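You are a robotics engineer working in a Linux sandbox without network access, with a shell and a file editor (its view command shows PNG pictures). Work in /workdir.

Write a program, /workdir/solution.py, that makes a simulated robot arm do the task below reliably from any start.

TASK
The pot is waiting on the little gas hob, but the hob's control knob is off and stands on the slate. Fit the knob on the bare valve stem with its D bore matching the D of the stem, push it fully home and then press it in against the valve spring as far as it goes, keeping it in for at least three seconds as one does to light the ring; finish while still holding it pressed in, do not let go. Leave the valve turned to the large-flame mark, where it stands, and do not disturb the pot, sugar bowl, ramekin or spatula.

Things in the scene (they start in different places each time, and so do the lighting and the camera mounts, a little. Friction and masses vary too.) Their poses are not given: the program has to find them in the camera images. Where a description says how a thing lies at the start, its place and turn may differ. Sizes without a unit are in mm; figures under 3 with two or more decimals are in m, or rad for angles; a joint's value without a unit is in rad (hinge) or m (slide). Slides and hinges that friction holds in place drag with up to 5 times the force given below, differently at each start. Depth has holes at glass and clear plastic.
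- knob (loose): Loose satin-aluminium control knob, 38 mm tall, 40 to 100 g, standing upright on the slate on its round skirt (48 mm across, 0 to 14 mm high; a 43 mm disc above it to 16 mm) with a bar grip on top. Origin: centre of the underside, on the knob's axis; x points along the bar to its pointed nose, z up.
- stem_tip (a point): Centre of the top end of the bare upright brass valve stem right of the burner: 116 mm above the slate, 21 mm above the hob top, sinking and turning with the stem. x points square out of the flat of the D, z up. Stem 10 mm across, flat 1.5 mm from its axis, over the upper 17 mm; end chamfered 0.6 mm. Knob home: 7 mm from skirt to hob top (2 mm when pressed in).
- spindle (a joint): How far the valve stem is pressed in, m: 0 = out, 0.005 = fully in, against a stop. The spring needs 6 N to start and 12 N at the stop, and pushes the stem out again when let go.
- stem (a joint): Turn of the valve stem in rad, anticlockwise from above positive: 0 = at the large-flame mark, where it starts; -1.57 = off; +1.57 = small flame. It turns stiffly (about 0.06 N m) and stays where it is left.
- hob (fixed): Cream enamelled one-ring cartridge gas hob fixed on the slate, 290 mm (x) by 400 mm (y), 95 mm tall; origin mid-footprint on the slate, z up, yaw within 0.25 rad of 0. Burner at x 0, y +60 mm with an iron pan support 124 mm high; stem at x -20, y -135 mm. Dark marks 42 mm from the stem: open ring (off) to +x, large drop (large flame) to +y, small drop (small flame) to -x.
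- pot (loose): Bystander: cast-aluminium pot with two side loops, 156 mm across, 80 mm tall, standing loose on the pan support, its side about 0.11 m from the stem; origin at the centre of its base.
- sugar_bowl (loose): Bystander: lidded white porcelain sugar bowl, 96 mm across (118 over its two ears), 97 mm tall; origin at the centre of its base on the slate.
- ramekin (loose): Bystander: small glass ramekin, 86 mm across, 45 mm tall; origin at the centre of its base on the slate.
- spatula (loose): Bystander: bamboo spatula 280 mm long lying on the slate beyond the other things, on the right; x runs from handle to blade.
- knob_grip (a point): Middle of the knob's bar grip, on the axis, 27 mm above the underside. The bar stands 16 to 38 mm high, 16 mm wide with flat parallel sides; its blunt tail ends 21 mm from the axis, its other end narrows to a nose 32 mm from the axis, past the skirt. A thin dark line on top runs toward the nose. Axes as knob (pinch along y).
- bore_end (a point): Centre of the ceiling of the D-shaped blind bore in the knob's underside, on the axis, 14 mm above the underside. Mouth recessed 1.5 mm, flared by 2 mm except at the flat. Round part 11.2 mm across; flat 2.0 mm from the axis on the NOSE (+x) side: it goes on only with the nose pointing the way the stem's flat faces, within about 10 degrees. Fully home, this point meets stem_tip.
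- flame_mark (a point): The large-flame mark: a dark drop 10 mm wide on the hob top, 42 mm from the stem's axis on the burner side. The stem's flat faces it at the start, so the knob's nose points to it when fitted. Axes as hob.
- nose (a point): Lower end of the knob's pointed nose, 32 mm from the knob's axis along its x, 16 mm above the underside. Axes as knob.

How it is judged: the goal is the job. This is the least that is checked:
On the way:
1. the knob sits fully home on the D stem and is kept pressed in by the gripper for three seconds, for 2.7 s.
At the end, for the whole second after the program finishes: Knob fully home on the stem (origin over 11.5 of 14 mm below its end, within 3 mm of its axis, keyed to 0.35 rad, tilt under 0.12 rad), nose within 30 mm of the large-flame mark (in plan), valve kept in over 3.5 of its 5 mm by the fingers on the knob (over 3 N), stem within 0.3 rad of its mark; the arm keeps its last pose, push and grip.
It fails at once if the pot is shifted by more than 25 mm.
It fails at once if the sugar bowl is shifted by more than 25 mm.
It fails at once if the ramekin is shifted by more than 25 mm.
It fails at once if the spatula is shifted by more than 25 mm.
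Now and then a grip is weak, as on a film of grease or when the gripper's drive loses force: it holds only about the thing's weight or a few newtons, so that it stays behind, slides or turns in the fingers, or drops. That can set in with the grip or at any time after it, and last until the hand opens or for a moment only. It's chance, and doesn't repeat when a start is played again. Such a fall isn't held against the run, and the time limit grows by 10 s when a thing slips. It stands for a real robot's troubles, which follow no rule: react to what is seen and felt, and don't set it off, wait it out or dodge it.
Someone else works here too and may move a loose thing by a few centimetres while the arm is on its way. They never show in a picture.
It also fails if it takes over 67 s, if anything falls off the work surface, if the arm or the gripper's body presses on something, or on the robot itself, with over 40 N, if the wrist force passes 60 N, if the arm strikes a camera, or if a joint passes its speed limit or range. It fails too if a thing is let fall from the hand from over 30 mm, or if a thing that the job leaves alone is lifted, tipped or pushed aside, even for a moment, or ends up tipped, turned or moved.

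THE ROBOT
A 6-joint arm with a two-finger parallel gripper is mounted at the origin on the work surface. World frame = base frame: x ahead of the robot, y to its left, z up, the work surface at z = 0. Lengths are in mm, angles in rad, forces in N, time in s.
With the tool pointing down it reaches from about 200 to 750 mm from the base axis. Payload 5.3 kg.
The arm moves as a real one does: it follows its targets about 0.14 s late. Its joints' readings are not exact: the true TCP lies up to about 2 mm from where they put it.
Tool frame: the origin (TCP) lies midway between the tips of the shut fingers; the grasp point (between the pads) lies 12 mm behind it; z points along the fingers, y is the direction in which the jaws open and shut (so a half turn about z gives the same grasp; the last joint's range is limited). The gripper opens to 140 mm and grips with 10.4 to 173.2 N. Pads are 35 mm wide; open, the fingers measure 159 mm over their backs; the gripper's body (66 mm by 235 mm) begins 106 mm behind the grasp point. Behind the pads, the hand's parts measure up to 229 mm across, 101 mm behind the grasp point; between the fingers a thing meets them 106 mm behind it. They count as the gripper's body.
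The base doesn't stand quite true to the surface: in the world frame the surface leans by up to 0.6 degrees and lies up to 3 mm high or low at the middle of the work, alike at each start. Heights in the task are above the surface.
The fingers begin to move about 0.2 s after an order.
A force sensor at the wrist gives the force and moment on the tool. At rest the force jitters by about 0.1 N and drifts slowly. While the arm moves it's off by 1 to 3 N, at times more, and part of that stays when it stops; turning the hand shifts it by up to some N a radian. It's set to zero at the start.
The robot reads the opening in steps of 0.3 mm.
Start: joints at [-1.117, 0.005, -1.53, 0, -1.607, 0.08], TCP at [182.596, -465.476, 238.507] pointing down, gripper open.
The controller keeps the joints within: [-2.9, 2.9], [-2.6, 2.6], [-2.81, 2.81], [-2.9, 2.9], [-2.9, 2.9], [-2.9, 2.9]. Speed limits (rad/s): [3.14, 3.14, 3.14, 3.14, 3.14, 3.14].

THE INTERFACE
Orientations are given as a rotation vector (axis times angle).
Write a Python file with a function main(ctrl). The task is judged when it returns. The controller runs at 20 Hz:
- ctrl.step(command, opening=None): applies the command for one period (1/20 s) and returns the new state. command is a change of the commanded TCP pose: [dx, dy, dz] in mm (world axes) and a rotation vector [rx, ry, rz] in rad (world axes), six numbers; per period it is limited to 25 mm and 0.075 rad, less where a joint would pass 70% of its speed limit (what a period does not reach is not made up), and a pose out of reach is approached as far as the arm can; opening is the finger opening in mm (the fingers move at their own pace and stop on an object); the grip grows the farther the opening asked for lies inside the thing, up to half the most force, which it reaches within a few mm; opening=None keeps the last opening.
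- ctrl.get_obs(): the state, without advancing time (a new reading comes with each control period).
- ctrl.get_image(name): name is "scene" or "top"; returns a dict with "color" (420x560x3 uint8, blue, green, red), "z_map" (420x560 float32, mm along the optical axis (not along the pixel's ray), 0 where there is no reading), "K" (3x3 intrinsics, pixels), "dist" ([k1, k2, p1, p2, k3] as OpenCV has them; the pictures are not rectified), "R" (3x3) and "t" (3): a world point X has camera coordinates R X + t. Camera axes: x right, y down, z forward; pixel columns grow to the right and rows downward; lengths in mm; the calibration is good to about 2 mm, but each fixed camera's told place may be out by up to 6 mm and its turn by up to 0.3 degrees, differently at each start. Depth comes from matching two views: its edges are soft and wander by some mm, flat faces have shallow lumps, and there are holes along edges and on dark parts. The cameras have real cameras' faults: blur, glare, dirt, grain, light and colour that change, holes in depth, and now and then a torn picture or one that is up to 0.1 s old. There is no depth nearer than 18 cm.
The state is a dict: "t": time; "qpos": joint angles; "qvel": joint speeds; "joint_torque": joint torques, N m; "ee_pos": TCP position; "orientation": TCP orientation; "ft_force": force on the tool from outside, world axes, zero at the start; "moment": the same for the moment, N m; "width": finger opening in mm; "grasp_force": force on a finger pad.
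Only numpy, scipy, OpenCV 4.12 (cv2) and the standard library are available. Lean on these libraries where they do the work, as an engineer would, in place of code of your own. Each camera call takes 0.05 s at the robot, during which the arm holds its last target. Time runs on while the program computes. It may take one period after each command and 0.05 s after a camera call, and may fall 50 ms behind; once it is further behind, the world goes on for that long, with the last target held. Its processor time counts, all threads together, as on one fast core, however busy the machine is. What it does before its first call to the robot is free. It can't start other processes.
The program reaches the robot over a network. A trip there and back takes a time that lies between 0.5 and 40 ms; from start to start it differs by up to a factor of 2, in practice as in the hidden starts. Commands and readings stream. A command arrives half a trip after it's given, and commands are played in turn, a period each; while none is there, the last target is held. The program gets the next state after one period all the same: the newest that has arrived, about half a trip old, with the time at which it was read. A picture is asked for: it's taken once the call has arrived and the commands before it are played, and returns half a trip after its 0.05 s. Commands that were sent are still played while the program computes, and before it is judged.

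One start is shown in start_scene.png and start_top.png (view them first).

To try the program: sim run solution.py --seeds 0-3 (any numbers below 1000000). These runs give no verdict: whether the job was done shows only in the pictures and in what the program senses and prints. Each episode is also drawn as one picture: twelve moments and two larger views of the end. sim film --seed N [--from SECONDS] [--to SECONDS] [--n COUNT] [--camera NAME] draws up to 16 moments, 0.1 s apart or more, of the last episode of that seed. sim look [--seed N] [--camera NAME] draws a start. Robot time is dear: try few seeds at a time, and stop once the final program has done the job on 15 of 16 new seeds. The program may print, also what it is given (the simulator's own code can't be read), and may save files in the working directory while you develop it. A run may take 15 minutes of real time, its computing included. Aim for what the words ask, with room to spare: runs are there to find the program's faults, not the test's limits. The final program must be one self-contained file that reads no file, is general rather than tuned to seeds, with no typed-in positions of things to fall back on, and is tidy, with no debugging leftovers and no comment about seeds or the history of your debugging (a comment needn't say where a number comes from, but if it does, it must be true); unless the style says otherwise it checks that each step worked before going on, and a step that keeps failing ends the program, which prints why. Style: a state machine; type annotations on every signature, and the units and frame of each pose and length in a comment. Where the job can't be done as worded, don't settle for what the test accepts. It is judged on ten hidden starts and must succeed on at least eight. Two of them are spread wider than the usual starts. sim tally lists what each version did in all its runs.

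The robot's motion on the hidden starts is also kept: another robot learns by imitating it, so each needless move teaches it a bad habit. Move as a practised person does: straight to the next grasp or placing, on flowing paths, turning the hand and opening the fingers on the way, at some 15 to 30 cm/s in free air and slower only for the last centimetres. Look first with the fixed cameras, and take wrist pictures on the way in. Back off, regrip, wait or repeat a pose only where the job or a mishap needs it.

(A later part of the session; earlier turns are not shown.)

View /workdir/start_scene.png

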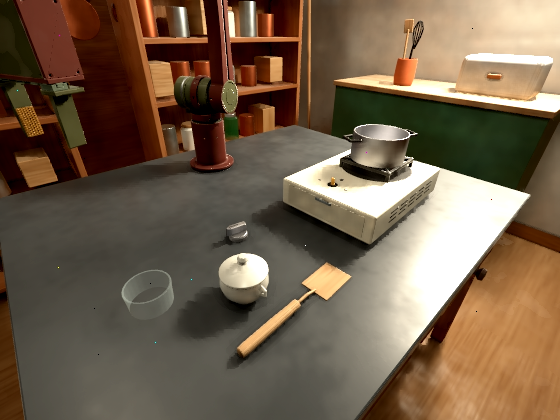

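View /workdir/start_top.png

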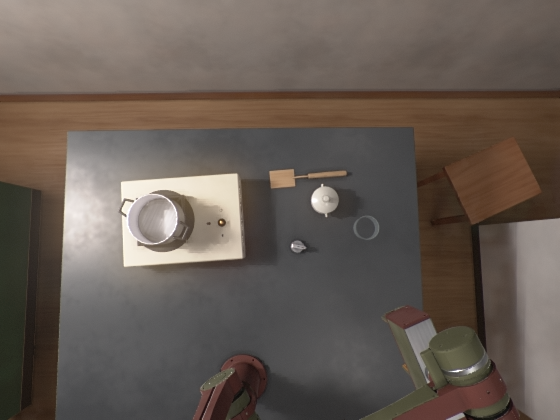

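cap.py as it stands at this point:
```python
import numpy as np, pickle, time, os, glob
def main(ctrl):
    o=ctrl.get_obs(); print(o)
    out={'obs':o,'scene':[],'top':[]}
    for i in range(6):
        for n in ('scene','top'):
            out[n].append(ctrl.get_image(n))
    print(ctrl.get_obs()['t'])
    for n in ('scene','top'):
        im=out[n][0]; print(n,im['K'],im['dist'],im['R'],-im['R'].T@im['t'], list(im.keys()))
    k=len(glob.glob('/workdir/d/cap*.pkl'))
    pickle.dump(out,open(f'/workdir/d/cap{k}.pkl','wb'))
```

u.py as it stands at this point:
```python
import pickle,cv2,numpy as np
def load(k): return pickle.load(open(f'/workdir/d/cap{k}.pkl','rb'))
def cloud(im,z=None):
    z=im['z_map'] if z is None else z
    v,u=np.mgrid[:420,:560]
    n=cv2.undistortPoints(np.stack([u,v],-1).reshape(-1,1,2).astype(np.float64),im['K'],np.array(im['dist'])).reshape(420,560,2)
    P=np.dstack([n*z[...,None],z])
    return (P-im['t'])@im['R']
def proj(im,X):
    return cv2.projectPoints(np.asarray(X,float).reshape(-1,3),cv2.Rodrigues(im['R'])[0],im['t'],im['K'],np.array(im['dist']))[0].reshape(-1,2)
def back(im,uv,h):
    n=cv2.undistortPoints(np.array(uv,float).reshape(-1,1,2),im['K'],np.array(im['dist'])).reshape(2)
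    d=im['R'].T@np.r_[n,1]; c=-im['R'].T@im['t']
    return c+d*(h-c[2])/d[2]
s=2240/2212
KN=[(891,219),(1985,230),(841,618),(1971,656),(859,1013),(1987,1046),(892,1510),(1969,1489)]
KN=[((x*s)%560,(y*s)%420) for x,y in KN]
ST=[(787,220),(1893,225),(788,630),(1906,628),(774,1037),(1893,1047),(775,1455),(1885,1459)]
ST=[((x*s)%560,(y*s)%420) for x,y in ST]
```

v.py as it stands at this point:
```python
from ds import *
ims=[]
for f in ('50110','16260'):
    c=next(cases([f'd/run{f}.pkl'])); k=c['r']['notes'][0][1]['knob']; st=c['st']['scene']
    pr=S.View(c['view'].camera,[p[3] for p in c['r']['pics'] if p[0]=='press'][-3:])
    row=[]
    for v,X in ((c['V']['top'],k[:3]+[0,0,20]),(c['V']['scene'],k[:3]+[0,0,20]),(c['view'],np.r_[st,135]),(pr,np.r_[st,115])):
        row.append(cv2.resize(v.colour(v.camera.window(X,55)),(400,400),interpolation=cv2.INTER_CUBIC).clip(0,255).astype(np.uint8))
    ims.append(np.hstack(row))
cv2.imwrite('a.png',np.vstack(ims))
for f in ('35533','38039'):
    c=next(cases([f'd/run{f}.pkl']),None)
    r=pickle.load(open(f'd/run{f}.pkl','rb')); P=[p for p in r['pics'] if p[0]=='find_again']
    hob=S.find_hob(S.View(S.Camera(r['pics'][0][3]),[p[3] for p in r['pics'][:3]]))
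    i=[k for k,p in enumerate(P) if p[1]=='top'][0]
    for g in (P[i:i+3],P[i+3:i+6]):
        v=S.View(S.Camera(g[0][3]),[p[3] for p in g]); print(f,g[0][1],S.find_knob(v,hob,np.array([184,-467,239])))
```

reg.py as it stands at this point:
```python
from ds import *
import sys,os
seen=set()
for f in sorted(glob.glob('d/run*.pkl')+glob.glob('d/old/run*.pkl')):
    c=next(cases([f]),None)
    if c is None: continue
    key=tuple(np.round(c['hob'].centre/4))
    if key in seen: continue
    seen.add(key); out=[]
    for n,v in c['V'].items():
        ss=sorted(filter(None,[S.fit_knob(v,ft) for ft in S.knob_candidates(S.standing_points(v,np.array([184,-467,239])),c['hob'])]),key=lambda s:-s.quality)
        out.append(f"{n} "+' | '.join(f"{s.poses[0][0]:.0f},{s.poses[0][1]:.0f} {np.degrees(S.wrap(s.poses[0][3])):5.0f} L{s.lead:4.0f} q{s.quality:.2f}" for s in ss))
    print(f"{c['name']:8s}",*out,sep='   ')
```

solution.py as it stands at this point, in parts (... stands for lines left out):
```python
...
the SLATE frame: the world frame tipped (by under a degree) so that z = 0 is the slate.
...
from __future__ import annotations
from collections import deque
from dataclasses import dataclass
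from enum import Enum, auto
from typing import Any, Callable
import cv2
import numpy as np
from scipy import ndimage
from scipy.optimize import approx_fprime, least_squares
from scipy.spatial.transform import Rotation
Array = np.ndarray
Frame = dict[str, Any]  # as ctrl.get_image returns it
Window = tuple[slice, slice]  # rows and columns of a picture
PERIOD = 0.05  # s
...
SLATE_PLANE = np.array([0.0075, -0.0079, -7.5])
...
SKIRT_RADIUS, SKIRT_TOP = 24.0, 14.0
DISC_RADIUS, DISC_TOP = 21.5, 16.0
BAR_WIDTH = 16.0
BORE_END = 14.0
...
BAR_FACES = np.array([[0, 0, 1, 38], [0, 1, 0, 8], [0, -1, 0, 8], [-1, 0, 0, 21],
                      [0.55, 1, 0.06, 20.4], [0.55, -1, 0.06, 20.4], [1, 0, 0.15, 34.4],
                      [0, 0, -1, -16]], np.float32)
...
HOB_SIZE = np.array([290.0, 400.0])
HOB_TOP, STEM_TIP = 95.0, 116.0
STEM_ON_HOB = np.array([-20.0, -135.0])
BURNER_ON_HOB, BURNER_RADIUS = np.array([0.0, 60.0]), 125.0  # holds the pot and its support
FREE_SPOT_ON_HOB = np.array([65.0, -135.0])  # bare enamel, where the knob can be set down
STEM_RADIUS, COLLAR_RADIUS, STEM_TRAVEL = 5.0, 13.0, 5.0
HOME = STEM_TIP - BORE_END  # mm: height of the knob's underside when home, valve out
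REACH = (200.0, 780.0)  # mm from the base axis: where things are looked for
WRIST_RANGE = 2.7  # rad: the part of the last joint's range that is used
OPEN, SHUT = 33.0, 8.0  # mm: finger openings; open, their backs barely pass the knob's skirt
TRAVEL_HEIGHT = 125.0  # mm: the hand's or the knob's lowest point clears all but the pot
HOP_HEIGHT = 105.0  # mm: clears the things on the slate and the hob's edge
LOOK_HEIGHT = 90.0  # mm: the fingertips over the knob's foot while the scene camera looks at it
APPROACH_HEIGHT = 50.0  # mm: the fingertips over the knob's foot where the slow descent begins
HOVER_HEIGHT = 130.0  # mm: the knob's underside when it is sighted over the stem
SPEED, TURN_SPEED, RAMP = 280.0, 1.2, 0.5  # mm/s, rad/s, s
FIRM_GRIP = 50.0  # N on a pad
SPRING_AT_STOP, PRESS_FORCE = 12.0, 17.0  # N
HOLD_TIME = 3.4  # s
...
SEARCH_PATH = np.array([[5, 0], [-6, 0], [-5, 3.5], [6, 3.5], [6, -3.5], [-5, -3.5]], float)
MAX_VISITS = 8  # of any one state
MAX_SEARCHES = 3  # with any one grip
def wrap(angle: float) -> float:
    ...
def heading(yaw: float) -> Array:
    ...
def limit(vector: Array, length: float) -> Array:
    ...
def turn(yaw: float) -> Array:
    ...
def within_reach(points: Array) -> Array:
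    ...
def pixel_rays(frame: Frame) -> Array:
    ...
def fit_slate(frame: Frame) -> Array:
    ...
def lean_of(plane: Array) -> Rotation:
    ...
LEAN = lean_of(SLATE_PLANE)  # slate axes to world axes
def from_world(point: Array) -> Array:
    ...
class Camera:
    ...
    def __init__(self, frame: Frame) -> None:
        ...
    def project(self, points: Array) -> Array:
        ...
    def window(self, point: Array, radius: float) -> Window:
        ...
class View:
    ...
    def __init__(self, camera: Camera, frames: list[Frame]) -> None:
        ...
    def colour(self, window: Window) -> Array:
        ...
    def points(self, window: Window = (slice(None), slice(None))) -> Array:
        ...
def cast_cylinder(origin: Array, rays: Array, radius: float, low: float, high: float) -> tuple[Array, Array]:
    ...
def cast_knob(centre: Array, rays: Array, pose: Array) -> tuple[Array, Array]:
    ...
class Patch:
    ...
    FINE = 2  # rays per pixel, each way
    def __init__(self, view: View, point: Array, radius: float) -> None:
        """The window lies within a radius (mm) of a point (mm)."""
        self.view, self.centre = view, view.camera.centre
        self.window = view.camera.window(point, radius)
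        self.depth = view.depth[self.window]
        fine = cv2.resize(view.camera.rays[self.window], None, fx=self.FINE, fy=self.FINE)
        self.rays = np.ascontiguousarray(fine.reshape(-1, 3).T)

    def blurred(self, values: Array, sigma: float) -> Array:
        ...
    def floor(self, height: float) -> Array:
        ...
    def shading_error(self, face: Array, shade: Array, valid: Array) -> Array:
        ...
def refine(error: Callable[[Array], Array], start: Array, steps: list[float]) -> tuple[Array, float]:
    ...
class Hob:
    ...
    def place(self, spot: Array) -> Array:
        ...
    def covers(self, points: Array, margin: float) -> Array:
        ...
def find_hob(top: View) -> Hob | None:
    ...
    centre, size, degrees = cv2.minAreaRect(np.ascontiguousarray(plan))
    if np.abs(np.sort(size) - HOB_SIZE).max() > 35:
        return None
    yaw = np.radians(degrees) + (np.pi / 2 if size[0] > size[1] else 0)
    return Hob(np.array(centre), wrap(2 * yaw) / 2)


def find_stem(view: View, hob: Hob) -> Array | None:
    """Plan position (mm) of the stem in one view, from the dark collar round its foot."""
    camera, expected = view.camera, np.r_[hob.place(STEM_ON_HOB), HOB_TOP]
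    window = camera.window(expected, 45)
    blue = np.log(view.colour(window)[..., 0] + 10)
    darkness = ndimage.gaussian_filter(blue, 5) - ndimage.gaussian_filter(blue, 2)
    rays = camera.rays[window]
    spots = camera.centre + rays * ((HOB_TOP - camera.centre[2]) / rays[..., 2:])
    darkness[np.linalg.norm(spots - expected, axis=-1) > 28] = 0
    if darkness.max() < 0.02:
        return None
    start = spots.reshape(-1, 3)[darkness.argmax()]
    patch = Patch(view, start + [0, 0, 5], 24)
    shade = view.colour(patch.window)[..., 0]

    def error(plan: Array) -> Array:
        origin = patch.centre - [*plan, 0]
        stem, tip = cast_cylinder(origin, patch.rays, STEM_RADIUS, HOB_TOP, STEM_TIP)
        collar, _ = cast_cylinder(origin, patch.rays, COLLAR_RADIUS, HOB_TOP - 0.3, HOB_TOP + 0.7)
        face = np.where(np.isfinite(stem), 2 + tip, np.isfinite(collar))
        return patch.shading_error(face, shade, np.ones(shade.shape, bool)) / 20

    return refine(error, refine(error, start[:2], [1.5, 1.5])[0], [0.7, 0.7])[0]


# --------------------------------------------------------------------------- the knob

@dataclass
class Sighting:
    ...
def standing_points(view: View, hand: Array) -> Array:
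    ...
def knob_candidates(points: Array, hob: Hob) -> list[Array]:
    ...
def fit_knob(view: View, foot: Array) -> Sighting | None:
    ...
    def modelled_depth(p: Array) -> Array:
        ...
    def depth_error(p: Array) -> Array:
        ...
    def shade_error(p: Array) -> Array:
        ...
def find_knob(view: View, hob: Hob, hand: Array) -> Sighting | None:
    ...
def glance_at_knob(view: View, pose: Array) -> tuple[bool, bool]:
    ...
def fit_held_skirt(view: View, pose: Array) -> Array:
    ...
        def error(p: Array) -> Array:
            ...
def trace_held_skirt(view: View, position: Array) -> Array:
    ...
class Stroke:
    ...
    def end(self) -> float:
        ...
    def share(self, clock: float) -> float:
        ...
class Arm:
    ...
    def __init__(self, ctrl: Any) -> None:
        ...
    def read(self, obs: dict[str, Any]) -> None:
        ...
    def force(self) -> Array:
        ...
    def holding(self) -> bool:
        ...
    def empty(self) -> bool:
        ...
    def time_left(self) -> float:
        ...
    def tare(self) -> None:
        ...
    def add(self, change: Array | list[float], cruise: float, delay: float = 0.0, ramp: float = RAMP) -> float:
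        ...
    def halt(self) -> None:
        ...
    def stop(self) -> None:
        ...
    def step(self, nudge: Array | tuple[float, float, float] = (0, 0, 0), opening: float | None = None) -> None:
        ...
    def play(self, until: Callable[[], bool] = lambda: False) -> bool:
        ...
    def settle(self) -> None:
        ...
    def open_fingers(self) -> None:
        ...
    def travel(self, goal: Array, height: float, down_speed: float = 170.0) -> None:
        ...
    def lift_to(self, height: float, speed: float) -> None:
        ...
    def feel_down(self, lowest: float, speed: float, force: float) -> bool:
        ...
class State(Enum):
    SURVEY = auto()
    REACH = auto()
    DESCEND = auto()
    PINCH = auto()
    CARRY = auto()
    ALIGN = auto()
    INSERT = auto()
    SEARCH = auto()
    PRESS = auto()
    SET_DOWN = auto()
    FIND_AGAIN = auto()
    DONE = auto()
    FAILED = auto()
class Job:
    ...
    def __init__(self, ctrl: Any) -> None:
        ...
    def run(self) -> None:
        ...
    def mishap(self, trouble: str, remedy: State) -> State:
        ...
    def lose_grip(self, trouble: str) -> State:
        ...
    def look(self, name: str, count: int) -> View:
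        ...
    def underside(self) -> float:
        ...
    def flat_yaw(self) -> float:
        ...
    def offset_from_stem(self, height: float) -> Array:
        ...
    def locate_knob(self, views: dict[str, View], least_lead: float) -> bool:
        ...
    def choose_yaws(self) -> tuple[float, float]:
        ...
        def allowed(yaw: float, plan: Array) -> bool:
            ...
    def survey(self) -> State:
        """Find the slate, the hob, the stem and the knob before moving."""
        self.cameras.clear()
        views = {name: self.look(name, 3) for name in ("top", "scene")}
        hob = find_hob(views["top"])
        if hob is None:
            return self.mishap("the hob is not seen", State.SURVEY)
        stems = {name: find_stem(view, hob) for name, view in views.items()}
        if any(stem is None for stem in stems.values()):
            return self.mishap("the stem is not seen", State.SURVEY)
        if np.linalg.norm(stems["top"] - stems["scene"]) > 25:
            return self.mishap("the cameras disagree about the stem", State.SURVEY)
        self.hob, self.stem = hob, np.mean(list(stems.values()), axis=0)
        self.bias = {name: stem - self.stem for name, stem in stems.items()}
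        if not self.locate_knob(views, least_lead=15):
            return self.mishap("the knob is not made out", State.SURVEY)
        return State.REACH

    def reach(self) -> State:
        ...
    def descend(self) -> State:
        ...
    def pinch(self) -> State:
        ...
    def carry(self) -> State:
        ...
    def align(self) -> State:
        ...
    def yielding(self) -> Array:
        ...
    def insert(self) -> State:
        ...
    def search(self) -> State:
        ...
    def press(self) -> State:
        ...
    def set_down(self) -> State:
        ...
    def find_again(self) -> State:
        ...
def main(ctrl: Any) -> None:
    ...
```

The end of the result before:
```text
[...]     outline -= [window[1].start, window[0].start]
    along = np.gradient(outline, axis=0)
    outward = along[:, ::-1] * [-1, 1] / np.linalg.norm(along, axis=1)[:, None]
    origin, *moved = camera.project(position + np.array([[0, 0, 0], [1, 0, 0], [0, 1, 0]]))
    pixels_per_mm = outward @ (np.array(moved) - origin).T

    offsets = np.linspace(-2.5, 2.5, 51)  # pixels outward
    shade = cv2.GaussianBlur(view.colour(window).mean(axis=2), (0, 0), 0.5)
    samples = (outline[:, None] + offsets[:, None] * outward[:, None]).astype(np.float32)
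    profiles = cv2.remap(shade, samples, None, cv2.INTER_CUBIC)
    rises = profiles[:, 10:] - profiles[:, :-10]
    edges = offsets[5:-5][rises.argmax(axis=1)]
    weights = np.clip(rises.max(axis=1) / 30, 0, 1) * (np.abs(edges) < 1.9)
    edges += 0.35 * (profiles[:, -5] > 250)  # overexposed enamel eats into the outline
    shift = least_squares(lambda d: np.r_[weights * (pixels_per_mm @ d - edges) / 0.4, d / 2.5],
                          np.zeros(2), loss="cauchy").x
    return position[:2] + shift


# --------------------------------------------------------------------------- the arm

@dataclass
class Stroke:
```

```bash
cd /workdir; sed -i 's/        self.view, self.centre = view, view.camera.centre/        self.centre = view.camera.centre/' solution.py; sim run solution.py --seeds 1000-1007 | cut -c1-200;  sim run solution.py --seeds 1008-1015 | cut -c1-200; sim tally | tail -3
```

```text
seed 1000: ran (16.47 s, 0.28 s of it while the program computed)
  peaks (forces smoothed over 0.04 s; joint_speed as a share of its limit): {'wrist_N': 23.02, 'joint_speed': 0.54}; upsets: ['knob was moved 30 mm at 1.6 s']
  printed:
    2.8 s: the knob has been moved; next FIND_AGAIN
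    9.3 s: the stem is not in the bore yet; next SEARCH
    Done: the knob is home, 3.0 mm from the stem's axis by camera, and held pressed in with 23 N.
seed 1001: ran (16.45 s, 0.32 s of it while the program computed)
  peaks (forces smoothed over 0.04 s; joint_speed as a share of its limit): {'wrist_N': 19.95, 'joint_speed': 0.44}; upsets: ['knob was moved 31 mm at 2.2 s']
  printed:
    3.0 s: the knob has been moved; next FIND_AGAIN
    Done: the knob is home, 3.7 mm from the stem's axis by camera, and held pressed in with 20 N.
seed 1002: ran (13.82 s, 0.28 s of it while the program computed)
  peaks (forces smoothed over 0.04 s; joint_speed as a share of its limit): {'wrist_N': 22.27, 'joint_speed': 0.28}
  printed:
    Done: the knob is home, 2.6 mm from the stem's axis by camera, and held pressed in with 22 N.
seed 1003: ran (18.31 s, 0.23 s of it while the program computed)
  peaks (forces smoothed over 0.04 s; joint_speed as a share of its limit): {'wrist_N': 22.31, 'joint_speed': 0.56}; upsets: ['knob was moved 34 mm at 1.4 s']
  printed:
    2.5 s: the knob has been moved; next FIND_AGAIN
    5.6 s: the knob slipped out of the fingers; next FIND_AGAIN
    Done: the knob is home, 2.8 mm from the stem's axis by camera, and held pressed in with 22 N.
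seed 1004: ran (16.22 s, 0.28 s of it while the program computed)
  peaks (forces smoothed over 0.04 s; joint_speed as a share of its limit): {'wrist_N': 22.53, 'joint_speed': 0.5}; upsets: ['knob was moved 32 mm at 1.9 s']
  printed:
    2.8 s: the knob has been moved; next FIND_AGAIN
    Done: the knob is home, 2.0 mm from the stem's axis by camera, and held pressed in with 23 N.
seed 1005: ran (14.17 s, 0.23 s of it while the program computed)
  peaks (forces smoothed over 0.04 s; joint_speed as a share of its limit): {'wrist_N': 25.19, 'joint_speed': 0.32}
  printed:
    Done: the knob is home, 2.3 mm from the stem's axis by camera, and held pressed in with 25 N.
seed 1006: ran (16.37 s, 0.21 s of it while the program computed)
  peaks (forces smoothed over 0.04 s; joint_speed as a share of its limit): {'wrist_N': 25.3, 'joint_speed': 0.49}; upsets: ['knob was moved 27 mm at 2.1 s']
  printed:
    3.0 s: the knob has been moved; next FIND_AGAIN
    Done: the knob is home, 0.9 mm from the stem's axis by camera, and held pressed in with 25 N.
seed 1007: ran (5.81 s, 0.42 s of it while the program computed)
  peaks (forces smoothed over 0.04 s; joint_speed as a share of its limit): {'wrist_N': 0.07, 'joint_speed': 0.0}
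  printed:
    0.5 s: the stem is not seen; next SURVEY
    1.1 s: the stem is not seen; next SURVEY
    1.7 s: the stem is not seen; next SURVEY
    2.2 s: the stem is not seen; next SURVEY
    2.8 s: the stem is not seen; next SURVEY
    3.4 s: the stem is not seen; next SURVEY
    3.9 s: the stem is not seen; next SURVEY
    4.5 s: the stem is not seen; next SURVEY
    Giving up: the stem is not seen.
seed 1000 drawn, picture: /workdir/pics/film_58_1000.png
seed 1001 drawn, picture: /workdir/pics/film_58_1001.png
seed 1002 drawn, picture: /workdir/pics/film_58_1002.png
seed 1003 drawn, picture: /workdir/pics/film_58_1003.png
seed 1004 drawn, picture: /workdir/pics/film_58_1004.png
seed 1005 drawn, picture: /workdir/pics/film_58_1005.png
seed 1006 drawn, picture: /workdir/pics/film_58_1006.png
8 run
seed 1008: ran (16.38 s, 0.2 s of it while the program computed)
  peaks (forces smoothed over 0.04 s; joint_speed as a share of its limit): {'wrist_N': 23.28, 'joint_speed': 0.32}; upsets: ['knob was moved 19 mm at 1.9 s']
  printed:
    2.9 s: the knob has been moved; next FIND_AGAIN
    Done: the knob is home, 1.3 mm from the stem's axis by camera, and held pressed in with 23 N.
seed 1009: ran (16.87 s, 0.29 s of it while the program computed)
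  peaks (forces smoothed over 0.04 s; joint_speed as a share of its limit): {'wrist_N': 22.94, 'joint_speed': 0.5}; upsets: ['knob was moved 32 mm at 1.9 s']
  printed:
    3.2 s: the knob has been moved; next FIND_AGAIN
    Done: the knob is home, 0.8 mm from the stem's axis by camera, and held pressed in with 23 N.
seed 1010: ran (15.32 s, 0.23 s of it while the program computed)
  peaks (forces smoothed over 0.04 s; joint_speed as a share of its limit): {'wrist_N': 21.75, 'joint_speed': 0.51}
  printed:
    9.1 s: the stem is not in the bore yet; next SEARCH
    Done: the knob is home, 1.6 mm from the stem's axis by camera, and held pressed in with 22 N.
seed 1011: ran (15.9 s, 0.24 s of it while the program computed)
  peaks (forces smoothed over 0.04 s; joint_speed as a share of its limit): {'wrist_N': 21.75, 'joint_speed': 0.28}; upsets: ['knob was moved 32 mm at 2.5 s']
  printed:
    3.4 s: the knob has been moved; next FIND_AGAIN
    9.8 s: the stem is not in the bore yet; next SEARCH
    Done: the knob is home, 0.4 mm from the stem's axis by camera, and held pressed in with 22 N.
seed 1012: ran (15.37 s, 0.23 s of it while the program computed)
  peaks (forces smoothed over 0.04 s; joint_speed as a share of its limit): {'wrist_N': 24.36, 'joint_speed': 0.43}
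  printed:
    8.4 s: the stem is not in the bore yet; next SEARCH
    Done: the knob is home, 1.8 mm from the stem's axis by camera, and held pressed in with 23 N.
seed 1013: ran (19.48 s, 0.29 s of it while the program computed)
  peaks (forces smoothed over 0.04 s; joint_speed as a share of its limit): {'wrist_N': 22.47, 'joint_speed': 0.47}; upsets: ['knob was moved 30 mm at 2.0 s']
  printed:
    2.9 s: the knob has been moved; next FIND_AGAIN
    5.9 s: the knob slipped out of the fingers; next FIND_AGAIN
    Done: the knob is home, 2.4 mm from the stem's axis by camera, and held pressed in with 23 N.
seed 1014: ran (14.07 s, 0.23 s of it while the program computed)
  peaks (forces smoothed over 0.04 s; joint_speed as a share of its limit): {'wrist_N': 22.41, 'joint_speed': 0.24}
  printed:
    Done: the knob is home, 0.5 mm from the stem's axis by camera, and held pressed in with 22 N.
seed 1015: ran (15.35 s, 0.25 s of it while the program computed)
  peaks (forces smoothed over 0.04 s; joint_speed as a share of its limit): {'wrist_N': 22.17, 'joint_speed': 0.43}; upsets: ['knob was moved 29 mm at 2.0 s']
  printed:
    2.9 s: the knob has been moved; next FIND_AGAIN
    Done: the knob is home, 1.4 mm from the stem's axis by camera, and held pressed in with 22 N.
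seed 1008 drawn, picture: /workdir/pics/film_66_1008.png
seed 1009 drawn, picture: /workdir/pics/film_66_1009.png
seed 1010 drawn, picture: /workdir/pics/film_66_1010.png
seed 1011 drawn, picture: /workdir/pics/film_66_1011.png
seed 1012 drawn, picture: /workdir/pics/film_66_1012.png
seed 1013 drawn, picture: /workdir/pics/film_66_1013.png
seed 1014 drawn, picture: /workdir/pics/film_66_1014.png
seed 1015 drawn, picture: /workdir/pics/film_66_1015.png
8 run
version 13, dev.py: 1 runs, on seeds 22; peak wrist force 23 N, highest fall 0 mm, largest shift of a thing to be left alone 0 mm
version 14, dev.py: 8 runs, on seeds 23-30; peak wrist force 24 N, highest fall 0 mm, largest shift of a thing to be left alone 0 mm
version 15, solution.py as it stands: 16 runs, on seeds 1000-1015; peak wrist force 25 N, highest fall 0 mm, largest shift of a thing to be left alone 0 mm
```

```bash
cd /workdir; sim run cap.py --seeds 1007 >/dev/null; cat > v.py <<'E'
from u import load
import solution as S,numpy as np,cv2
d=load(8); V={n:S.View(S.Camera(d[n][0]),d[n][:3]) for n in('top','scene')}; hob=S.find_hob(V['top']); print(hob,[S.find_stem(v,hob) for v in V.values()])
r=[]
for v in V.values():
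    w=v.camera.window(np.r_[hob.place(S.STEM_ON_HOB),95],70); z=v.points(w)[...,2]
    a=cv2.applyColorMap(np.nan_to_num((z-80)*6).clip(0,255).astype(np.uint8),cv2.COLORMAP_TURBO)
    r.append(np.hstack([v.frames[0]['color']]+[cv2.resize(x,(420,420),interpolation=cv2.INTER_NEAREST) for x in (v.colour(w).astype(np.uint8),a)]))
cv2.imwrite('a.png',np.vstack(r))
E
python3 v.py
```

View /workdir/a.png

View /workdir/pics/film_58_1003.png

```text
Hob(centre=array([540.69567871, 183.77670288]), yaw=np.float64(-0.15738443146624892)) [array([501.45578643,  50.75321637]), None]
```

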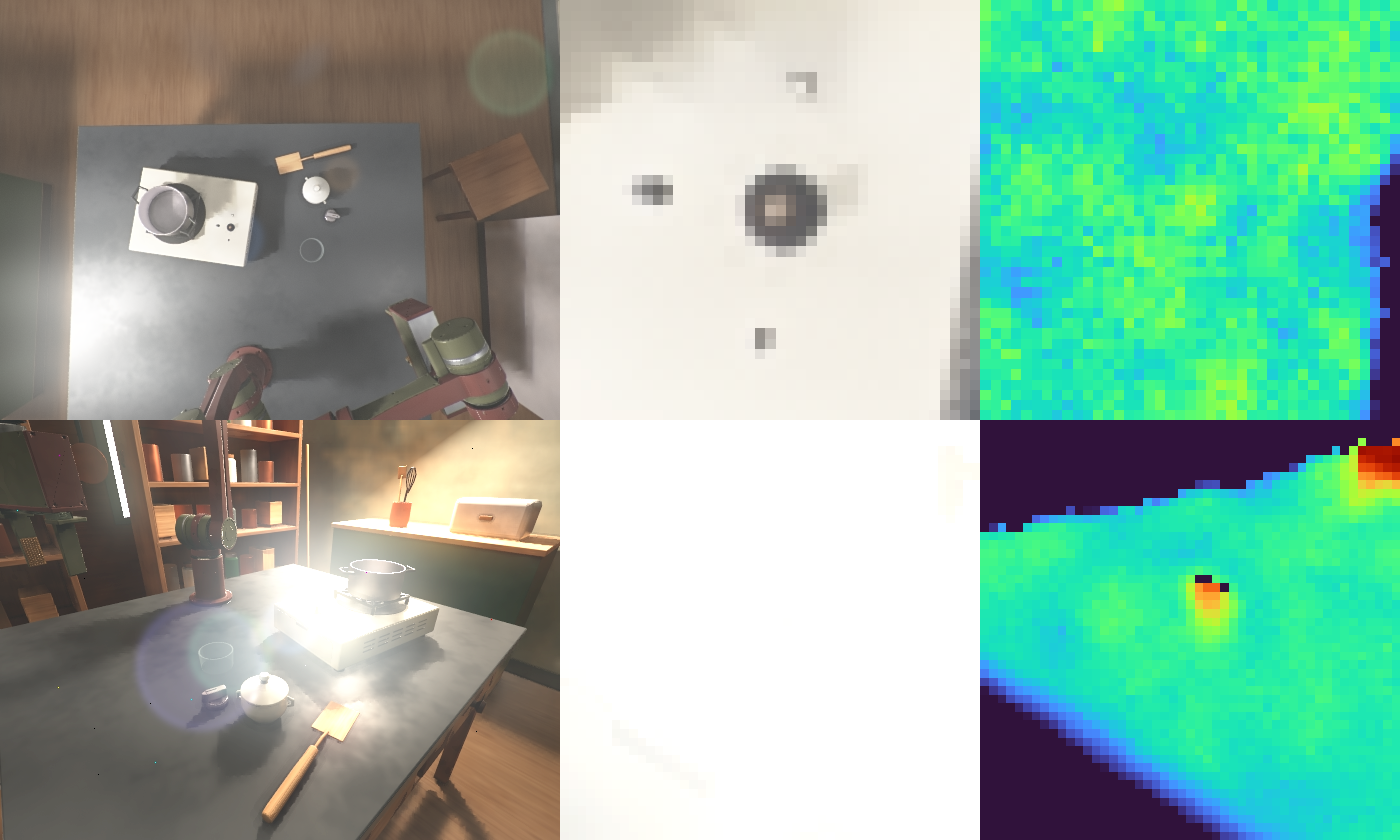

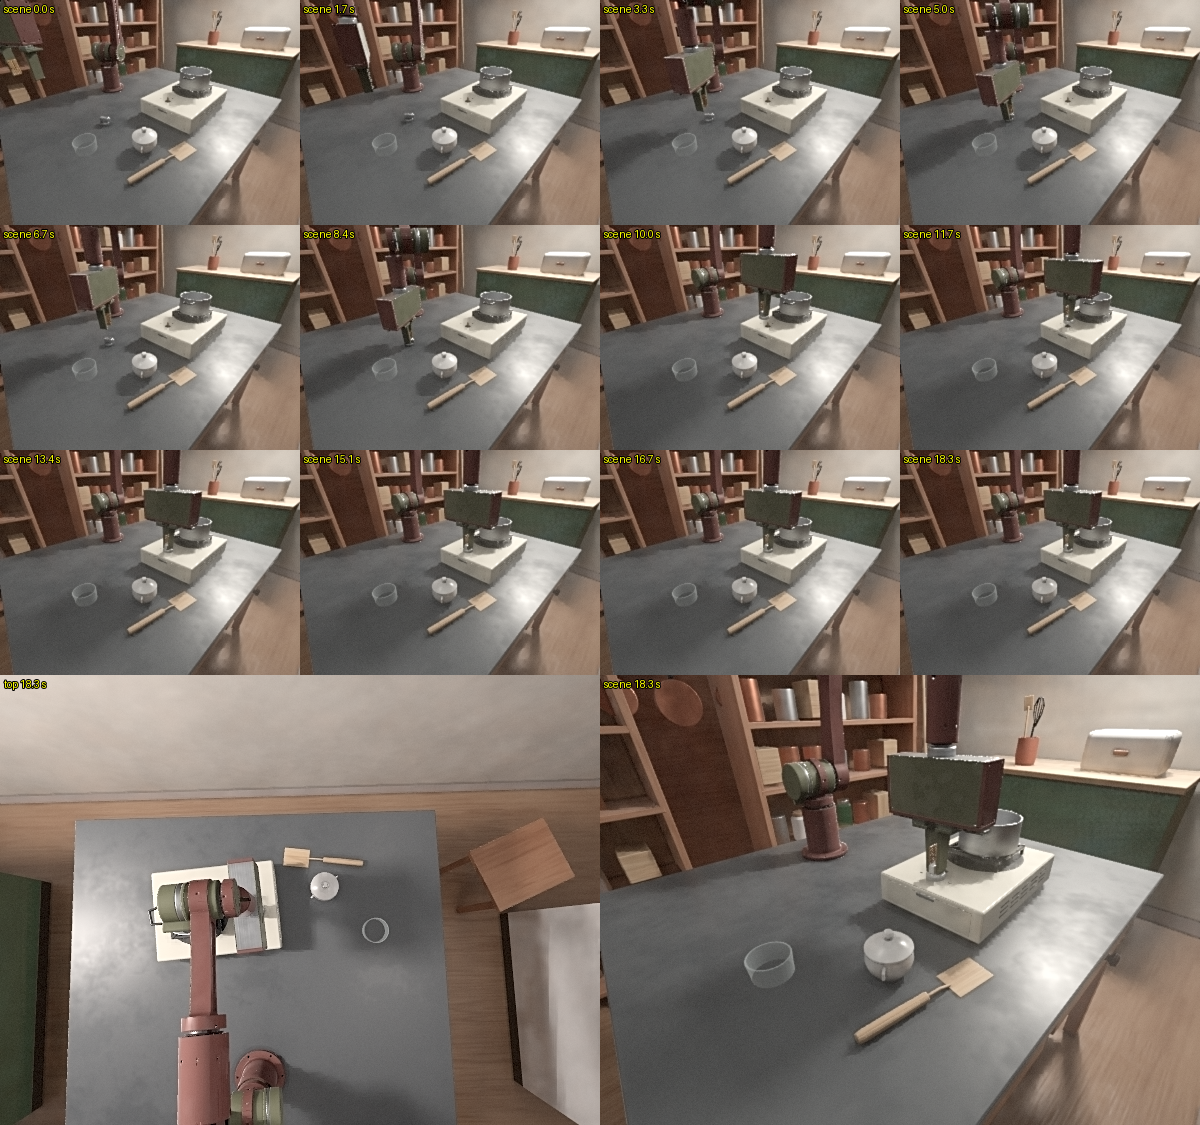

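```bash
cd /workdir; python3 - <<'E'
s=open('solution.py').read()
def cut(a,b,new):
    global s
    i=s.index(a); j=s.index(b,i); s=s[:i]+new+s[j:]
def rep(a,b):
    global s
    assert a in s,a
    s=s.replace(a,b)
rep('''def find_stem(view: View, hob: Hob) -> Array | None:
    """Plan position (mm) of the stem in one view, from the dark collar round its foot."""
    camera, expected = view.camera, np.r_[hob.place(STEM_ON_HOB), HOB_TOP]
''','''def stem_from_sides(scene: View, hob: Hob) -> Array | None:
    """Plan position (mm) of the stem, measured off the hob's +x and -y sides in the scene camera's depth."""
    points = scene.points()
    plan = points[(points[..., 2] > 30) & (points[..., 2] < HOB_TOP - 17)][:, :2]
    local = (plan - hob.centre) @ turn(hob.yaw)[:2, :2]  # mm, hob frame
    shift = np.zeros(2)  # mm, hob frame
    for axis, sign in ((0, 1), (1, -1)):
        off_side = local[:, axis] - sign * (HOB_SIZE[axis] / 2 + 1)  # soft edges swell it by about 1 mm
        along = local[:, 1 - axis]
        line = np.zeros(2)
        for tolerance in (20, 6):  # mm
            near = (np.abs(off_side - np.polyval(line, along)) < tolerance) & (np.abs(along) < HOB_SIZE[1 - axis] / 2 - 25)
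            if near.sum() < 100:
                return None
            line = np.polyfit(along[near], off_side[near], 1)
        shift[axis] = np.polyval(line, STEM_ON_HOB[1 - axis])
    return hob.place(STEM_ON_HOB + shift)


def find_stem(view: View, rough: Array, tolerance: float) -> Array:
    """Plan position (mm) of the stem in one view, from the dark collar round its foot. Where
    glare leaves no collar within a tolerance (mm) of a rough position (mm), that position stands."""
    camera, expected = view.camera, np.r_[rough, HOB_TOP]
''')
rep('''> 28] = 0
    if darkness.max() < 0.02:
        return None
''','''> 20] = 0
    if darkness.max() < 0.08:
        return rough
''')
rep('''    return refine(error, refine(error, start[:2], [1.5, 1.5])[0], [0.7, 0.7])[0]
''','''    stem = refine(error, refine(error, start[:2], [1.5, 1.5])[0], [0.7, 0.7])[0]
    return stem if np.linalg.norm(stem - rough) < tolerance else rough
''')
cut("        stems = {name: find_stem","        self.hob, self.stem =",'''        by_sides = stem_from_sides(views["scene"], hob)
        if by_sides is None:
            return self.mishap("the two cameras do not see the same hob", State.SURVEY)
        stems = {"top": find_stem(views["top"], hob.place(STEM_ON_HOB), tolerance=12),
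                 "scene": find_stem(views["scene"], by_sides, tolerance=5)}
''')
rep('''            near = (np.abs(off_side - np.polyval(line, along)) < tolerance) & (np.abs(along) < HOB_SIZE[1 - axis] / 2 - 25)
''','''            near = off_corners & (np.abs(off_side - np.polyval(line, along)) < tolerance)
''')
rep('''        line = np.zeros(2)
''','''        off_corners, line = np.abs(along) < HOB_SIZE[1 - axis] / 2 - 25, np.zeros(2)
''')
open('solution.py','w').write(s)
E
cat > v.py <<'E'
import solution as S,numpy as np,glob,pickle
np.set_printoptions(precision=1,suppress=True)
seen=set();E=[]
for f in sorted(glob.glob('d/run*.pkl')+glob.glob('d/old/run*.pkl'))+['d/cap8.pkl']:
    r=pickle.load(open(f,'rb'))
    fr={n:r[n][:3] for n in('top','scene')} if 'cap' in f else {'top':[p[3] for p in r['pics'][:3]],'scene':[p[3] for p in r['pics'][3:6]]}
    V={n:S.View(S.Camera(fr[n][0]),fr[n]) for n in fr}; hob=S.find_hob(V['top']); key=tuple(np.round(hob.centre/5))
    if key in seen: continue
    seen.add(key); b=S.stem_from_sides(V['scene'],hob); p=hob.place(S.STEM_ON_HOB)
    E.append(np.r_[(S.find_stem(V['scene'],b,99)-b)@S.turn(hob.yaw)[:2,:2],S.find_stem(V['top'],p,99)-p,b-p]); print(f[-12:],E[-1])
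print(np.mean(E,0),np.std(E,0))
E
python3 v.py; awk 'length>120' solution.py
```

```text
old/run0.pkl [ 0.3  1.8  1.3  2.3 -3.3  1.2]
old/run1.pkl [ 0.5  0.4  0.9  0.  -7.3 -2.9]
run12444.pkl [-0.4  1.   2.7  0.4  2.6  3.5]
run16260.pkl [ 1.1 -0.2  3.4  3.  -2.   2.8]
run18348.pkl [-0.4  1.2  1.3 -0.   1.7  1.2]
old/run2.pkl [ 0.4 -0.  -3.1  1.3  1.1 -1.1]
run30181.pkl [ 1.3  0.6  2.5  2.6 -0.1  3.8]
run31438.pkl [-0.9  0.1  0.1  1.  -3.7  0.7]
run35533.pkl [-1.6  3.1  1.7  3.3 -2.7  5.9]
run37166.pkl [1.  0.1 0.6 1.6 7.9 3.5]
run38039.pkl [-1.4  1.5 -1.2  1.4 -9.3  3.3]
run42306.pkl [ 1.1 -0.9  1.6  1.6  3.5  0.6]
run44387.pkl [ 1.1  0.3 -0.9  1.5  6.4  2.3]
run47327.pkl [ 1.   1.  -0.8  1.  -2.4  1.3]
run50110.pkl [ 1.5 -1.7 -0.2  0.2  1.1  8.2]
run52558.pkl [-0.5  0.7 -1.2  3.9 -6.5  4. ]
run54270.pkl [-0.1  0.6  0.1  0.   0.1 -1.1]
run55609.pkl [-1.   0.5  3.3  0.9 -0.5 10.6]
run60434.pkl [ 1.2 -0.4 -2.1  1.9  1.5 -0.5]
run61627.pkl [-0.4  2.  -2.7  2.2 -2.7  7.6]
run91012.pkl [ 0.1  0.3 -0.6 -0.4  0.4 -6.3]
run91220.pkl [ 0.   0.9  0.3  2.7 -7.9  0.3]
run93717.pkl [ 1.3  1.3  0.5 -0.5 -1.4 -3.6]
run21239.pkl [ 1.8 -0.9  1.2  0.9  4.2 -6.3]
run34544.pkl [ 0.4 -0.3  0.5  0.8 -4.4  9.2]
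run36501.pkl [ 0.4  0.8 -2.3  0.6 -0.4 -1.1]
run39154.pkl [ 1.2 -1.   0.   0.9  3.9  3.1]
run39281.pkl [ 0.1  1.   0.6 -0.7  6.5  6. ]
run53604.pkl [ 1.3 -0.2  1.8  0.7 -3.3  0.4]
run63070.pkl [ 0.6  0.2 -2.3  1.2 -0.1  6. ]
d/cap8.pkl [ 0.   0.   1.7 -2.8  5.   0.3]
[ 0.4  0.4  0.3  1.1 -0.4  2. ] [0.9 1.  1.7 1.3 4.2 4. ]
```

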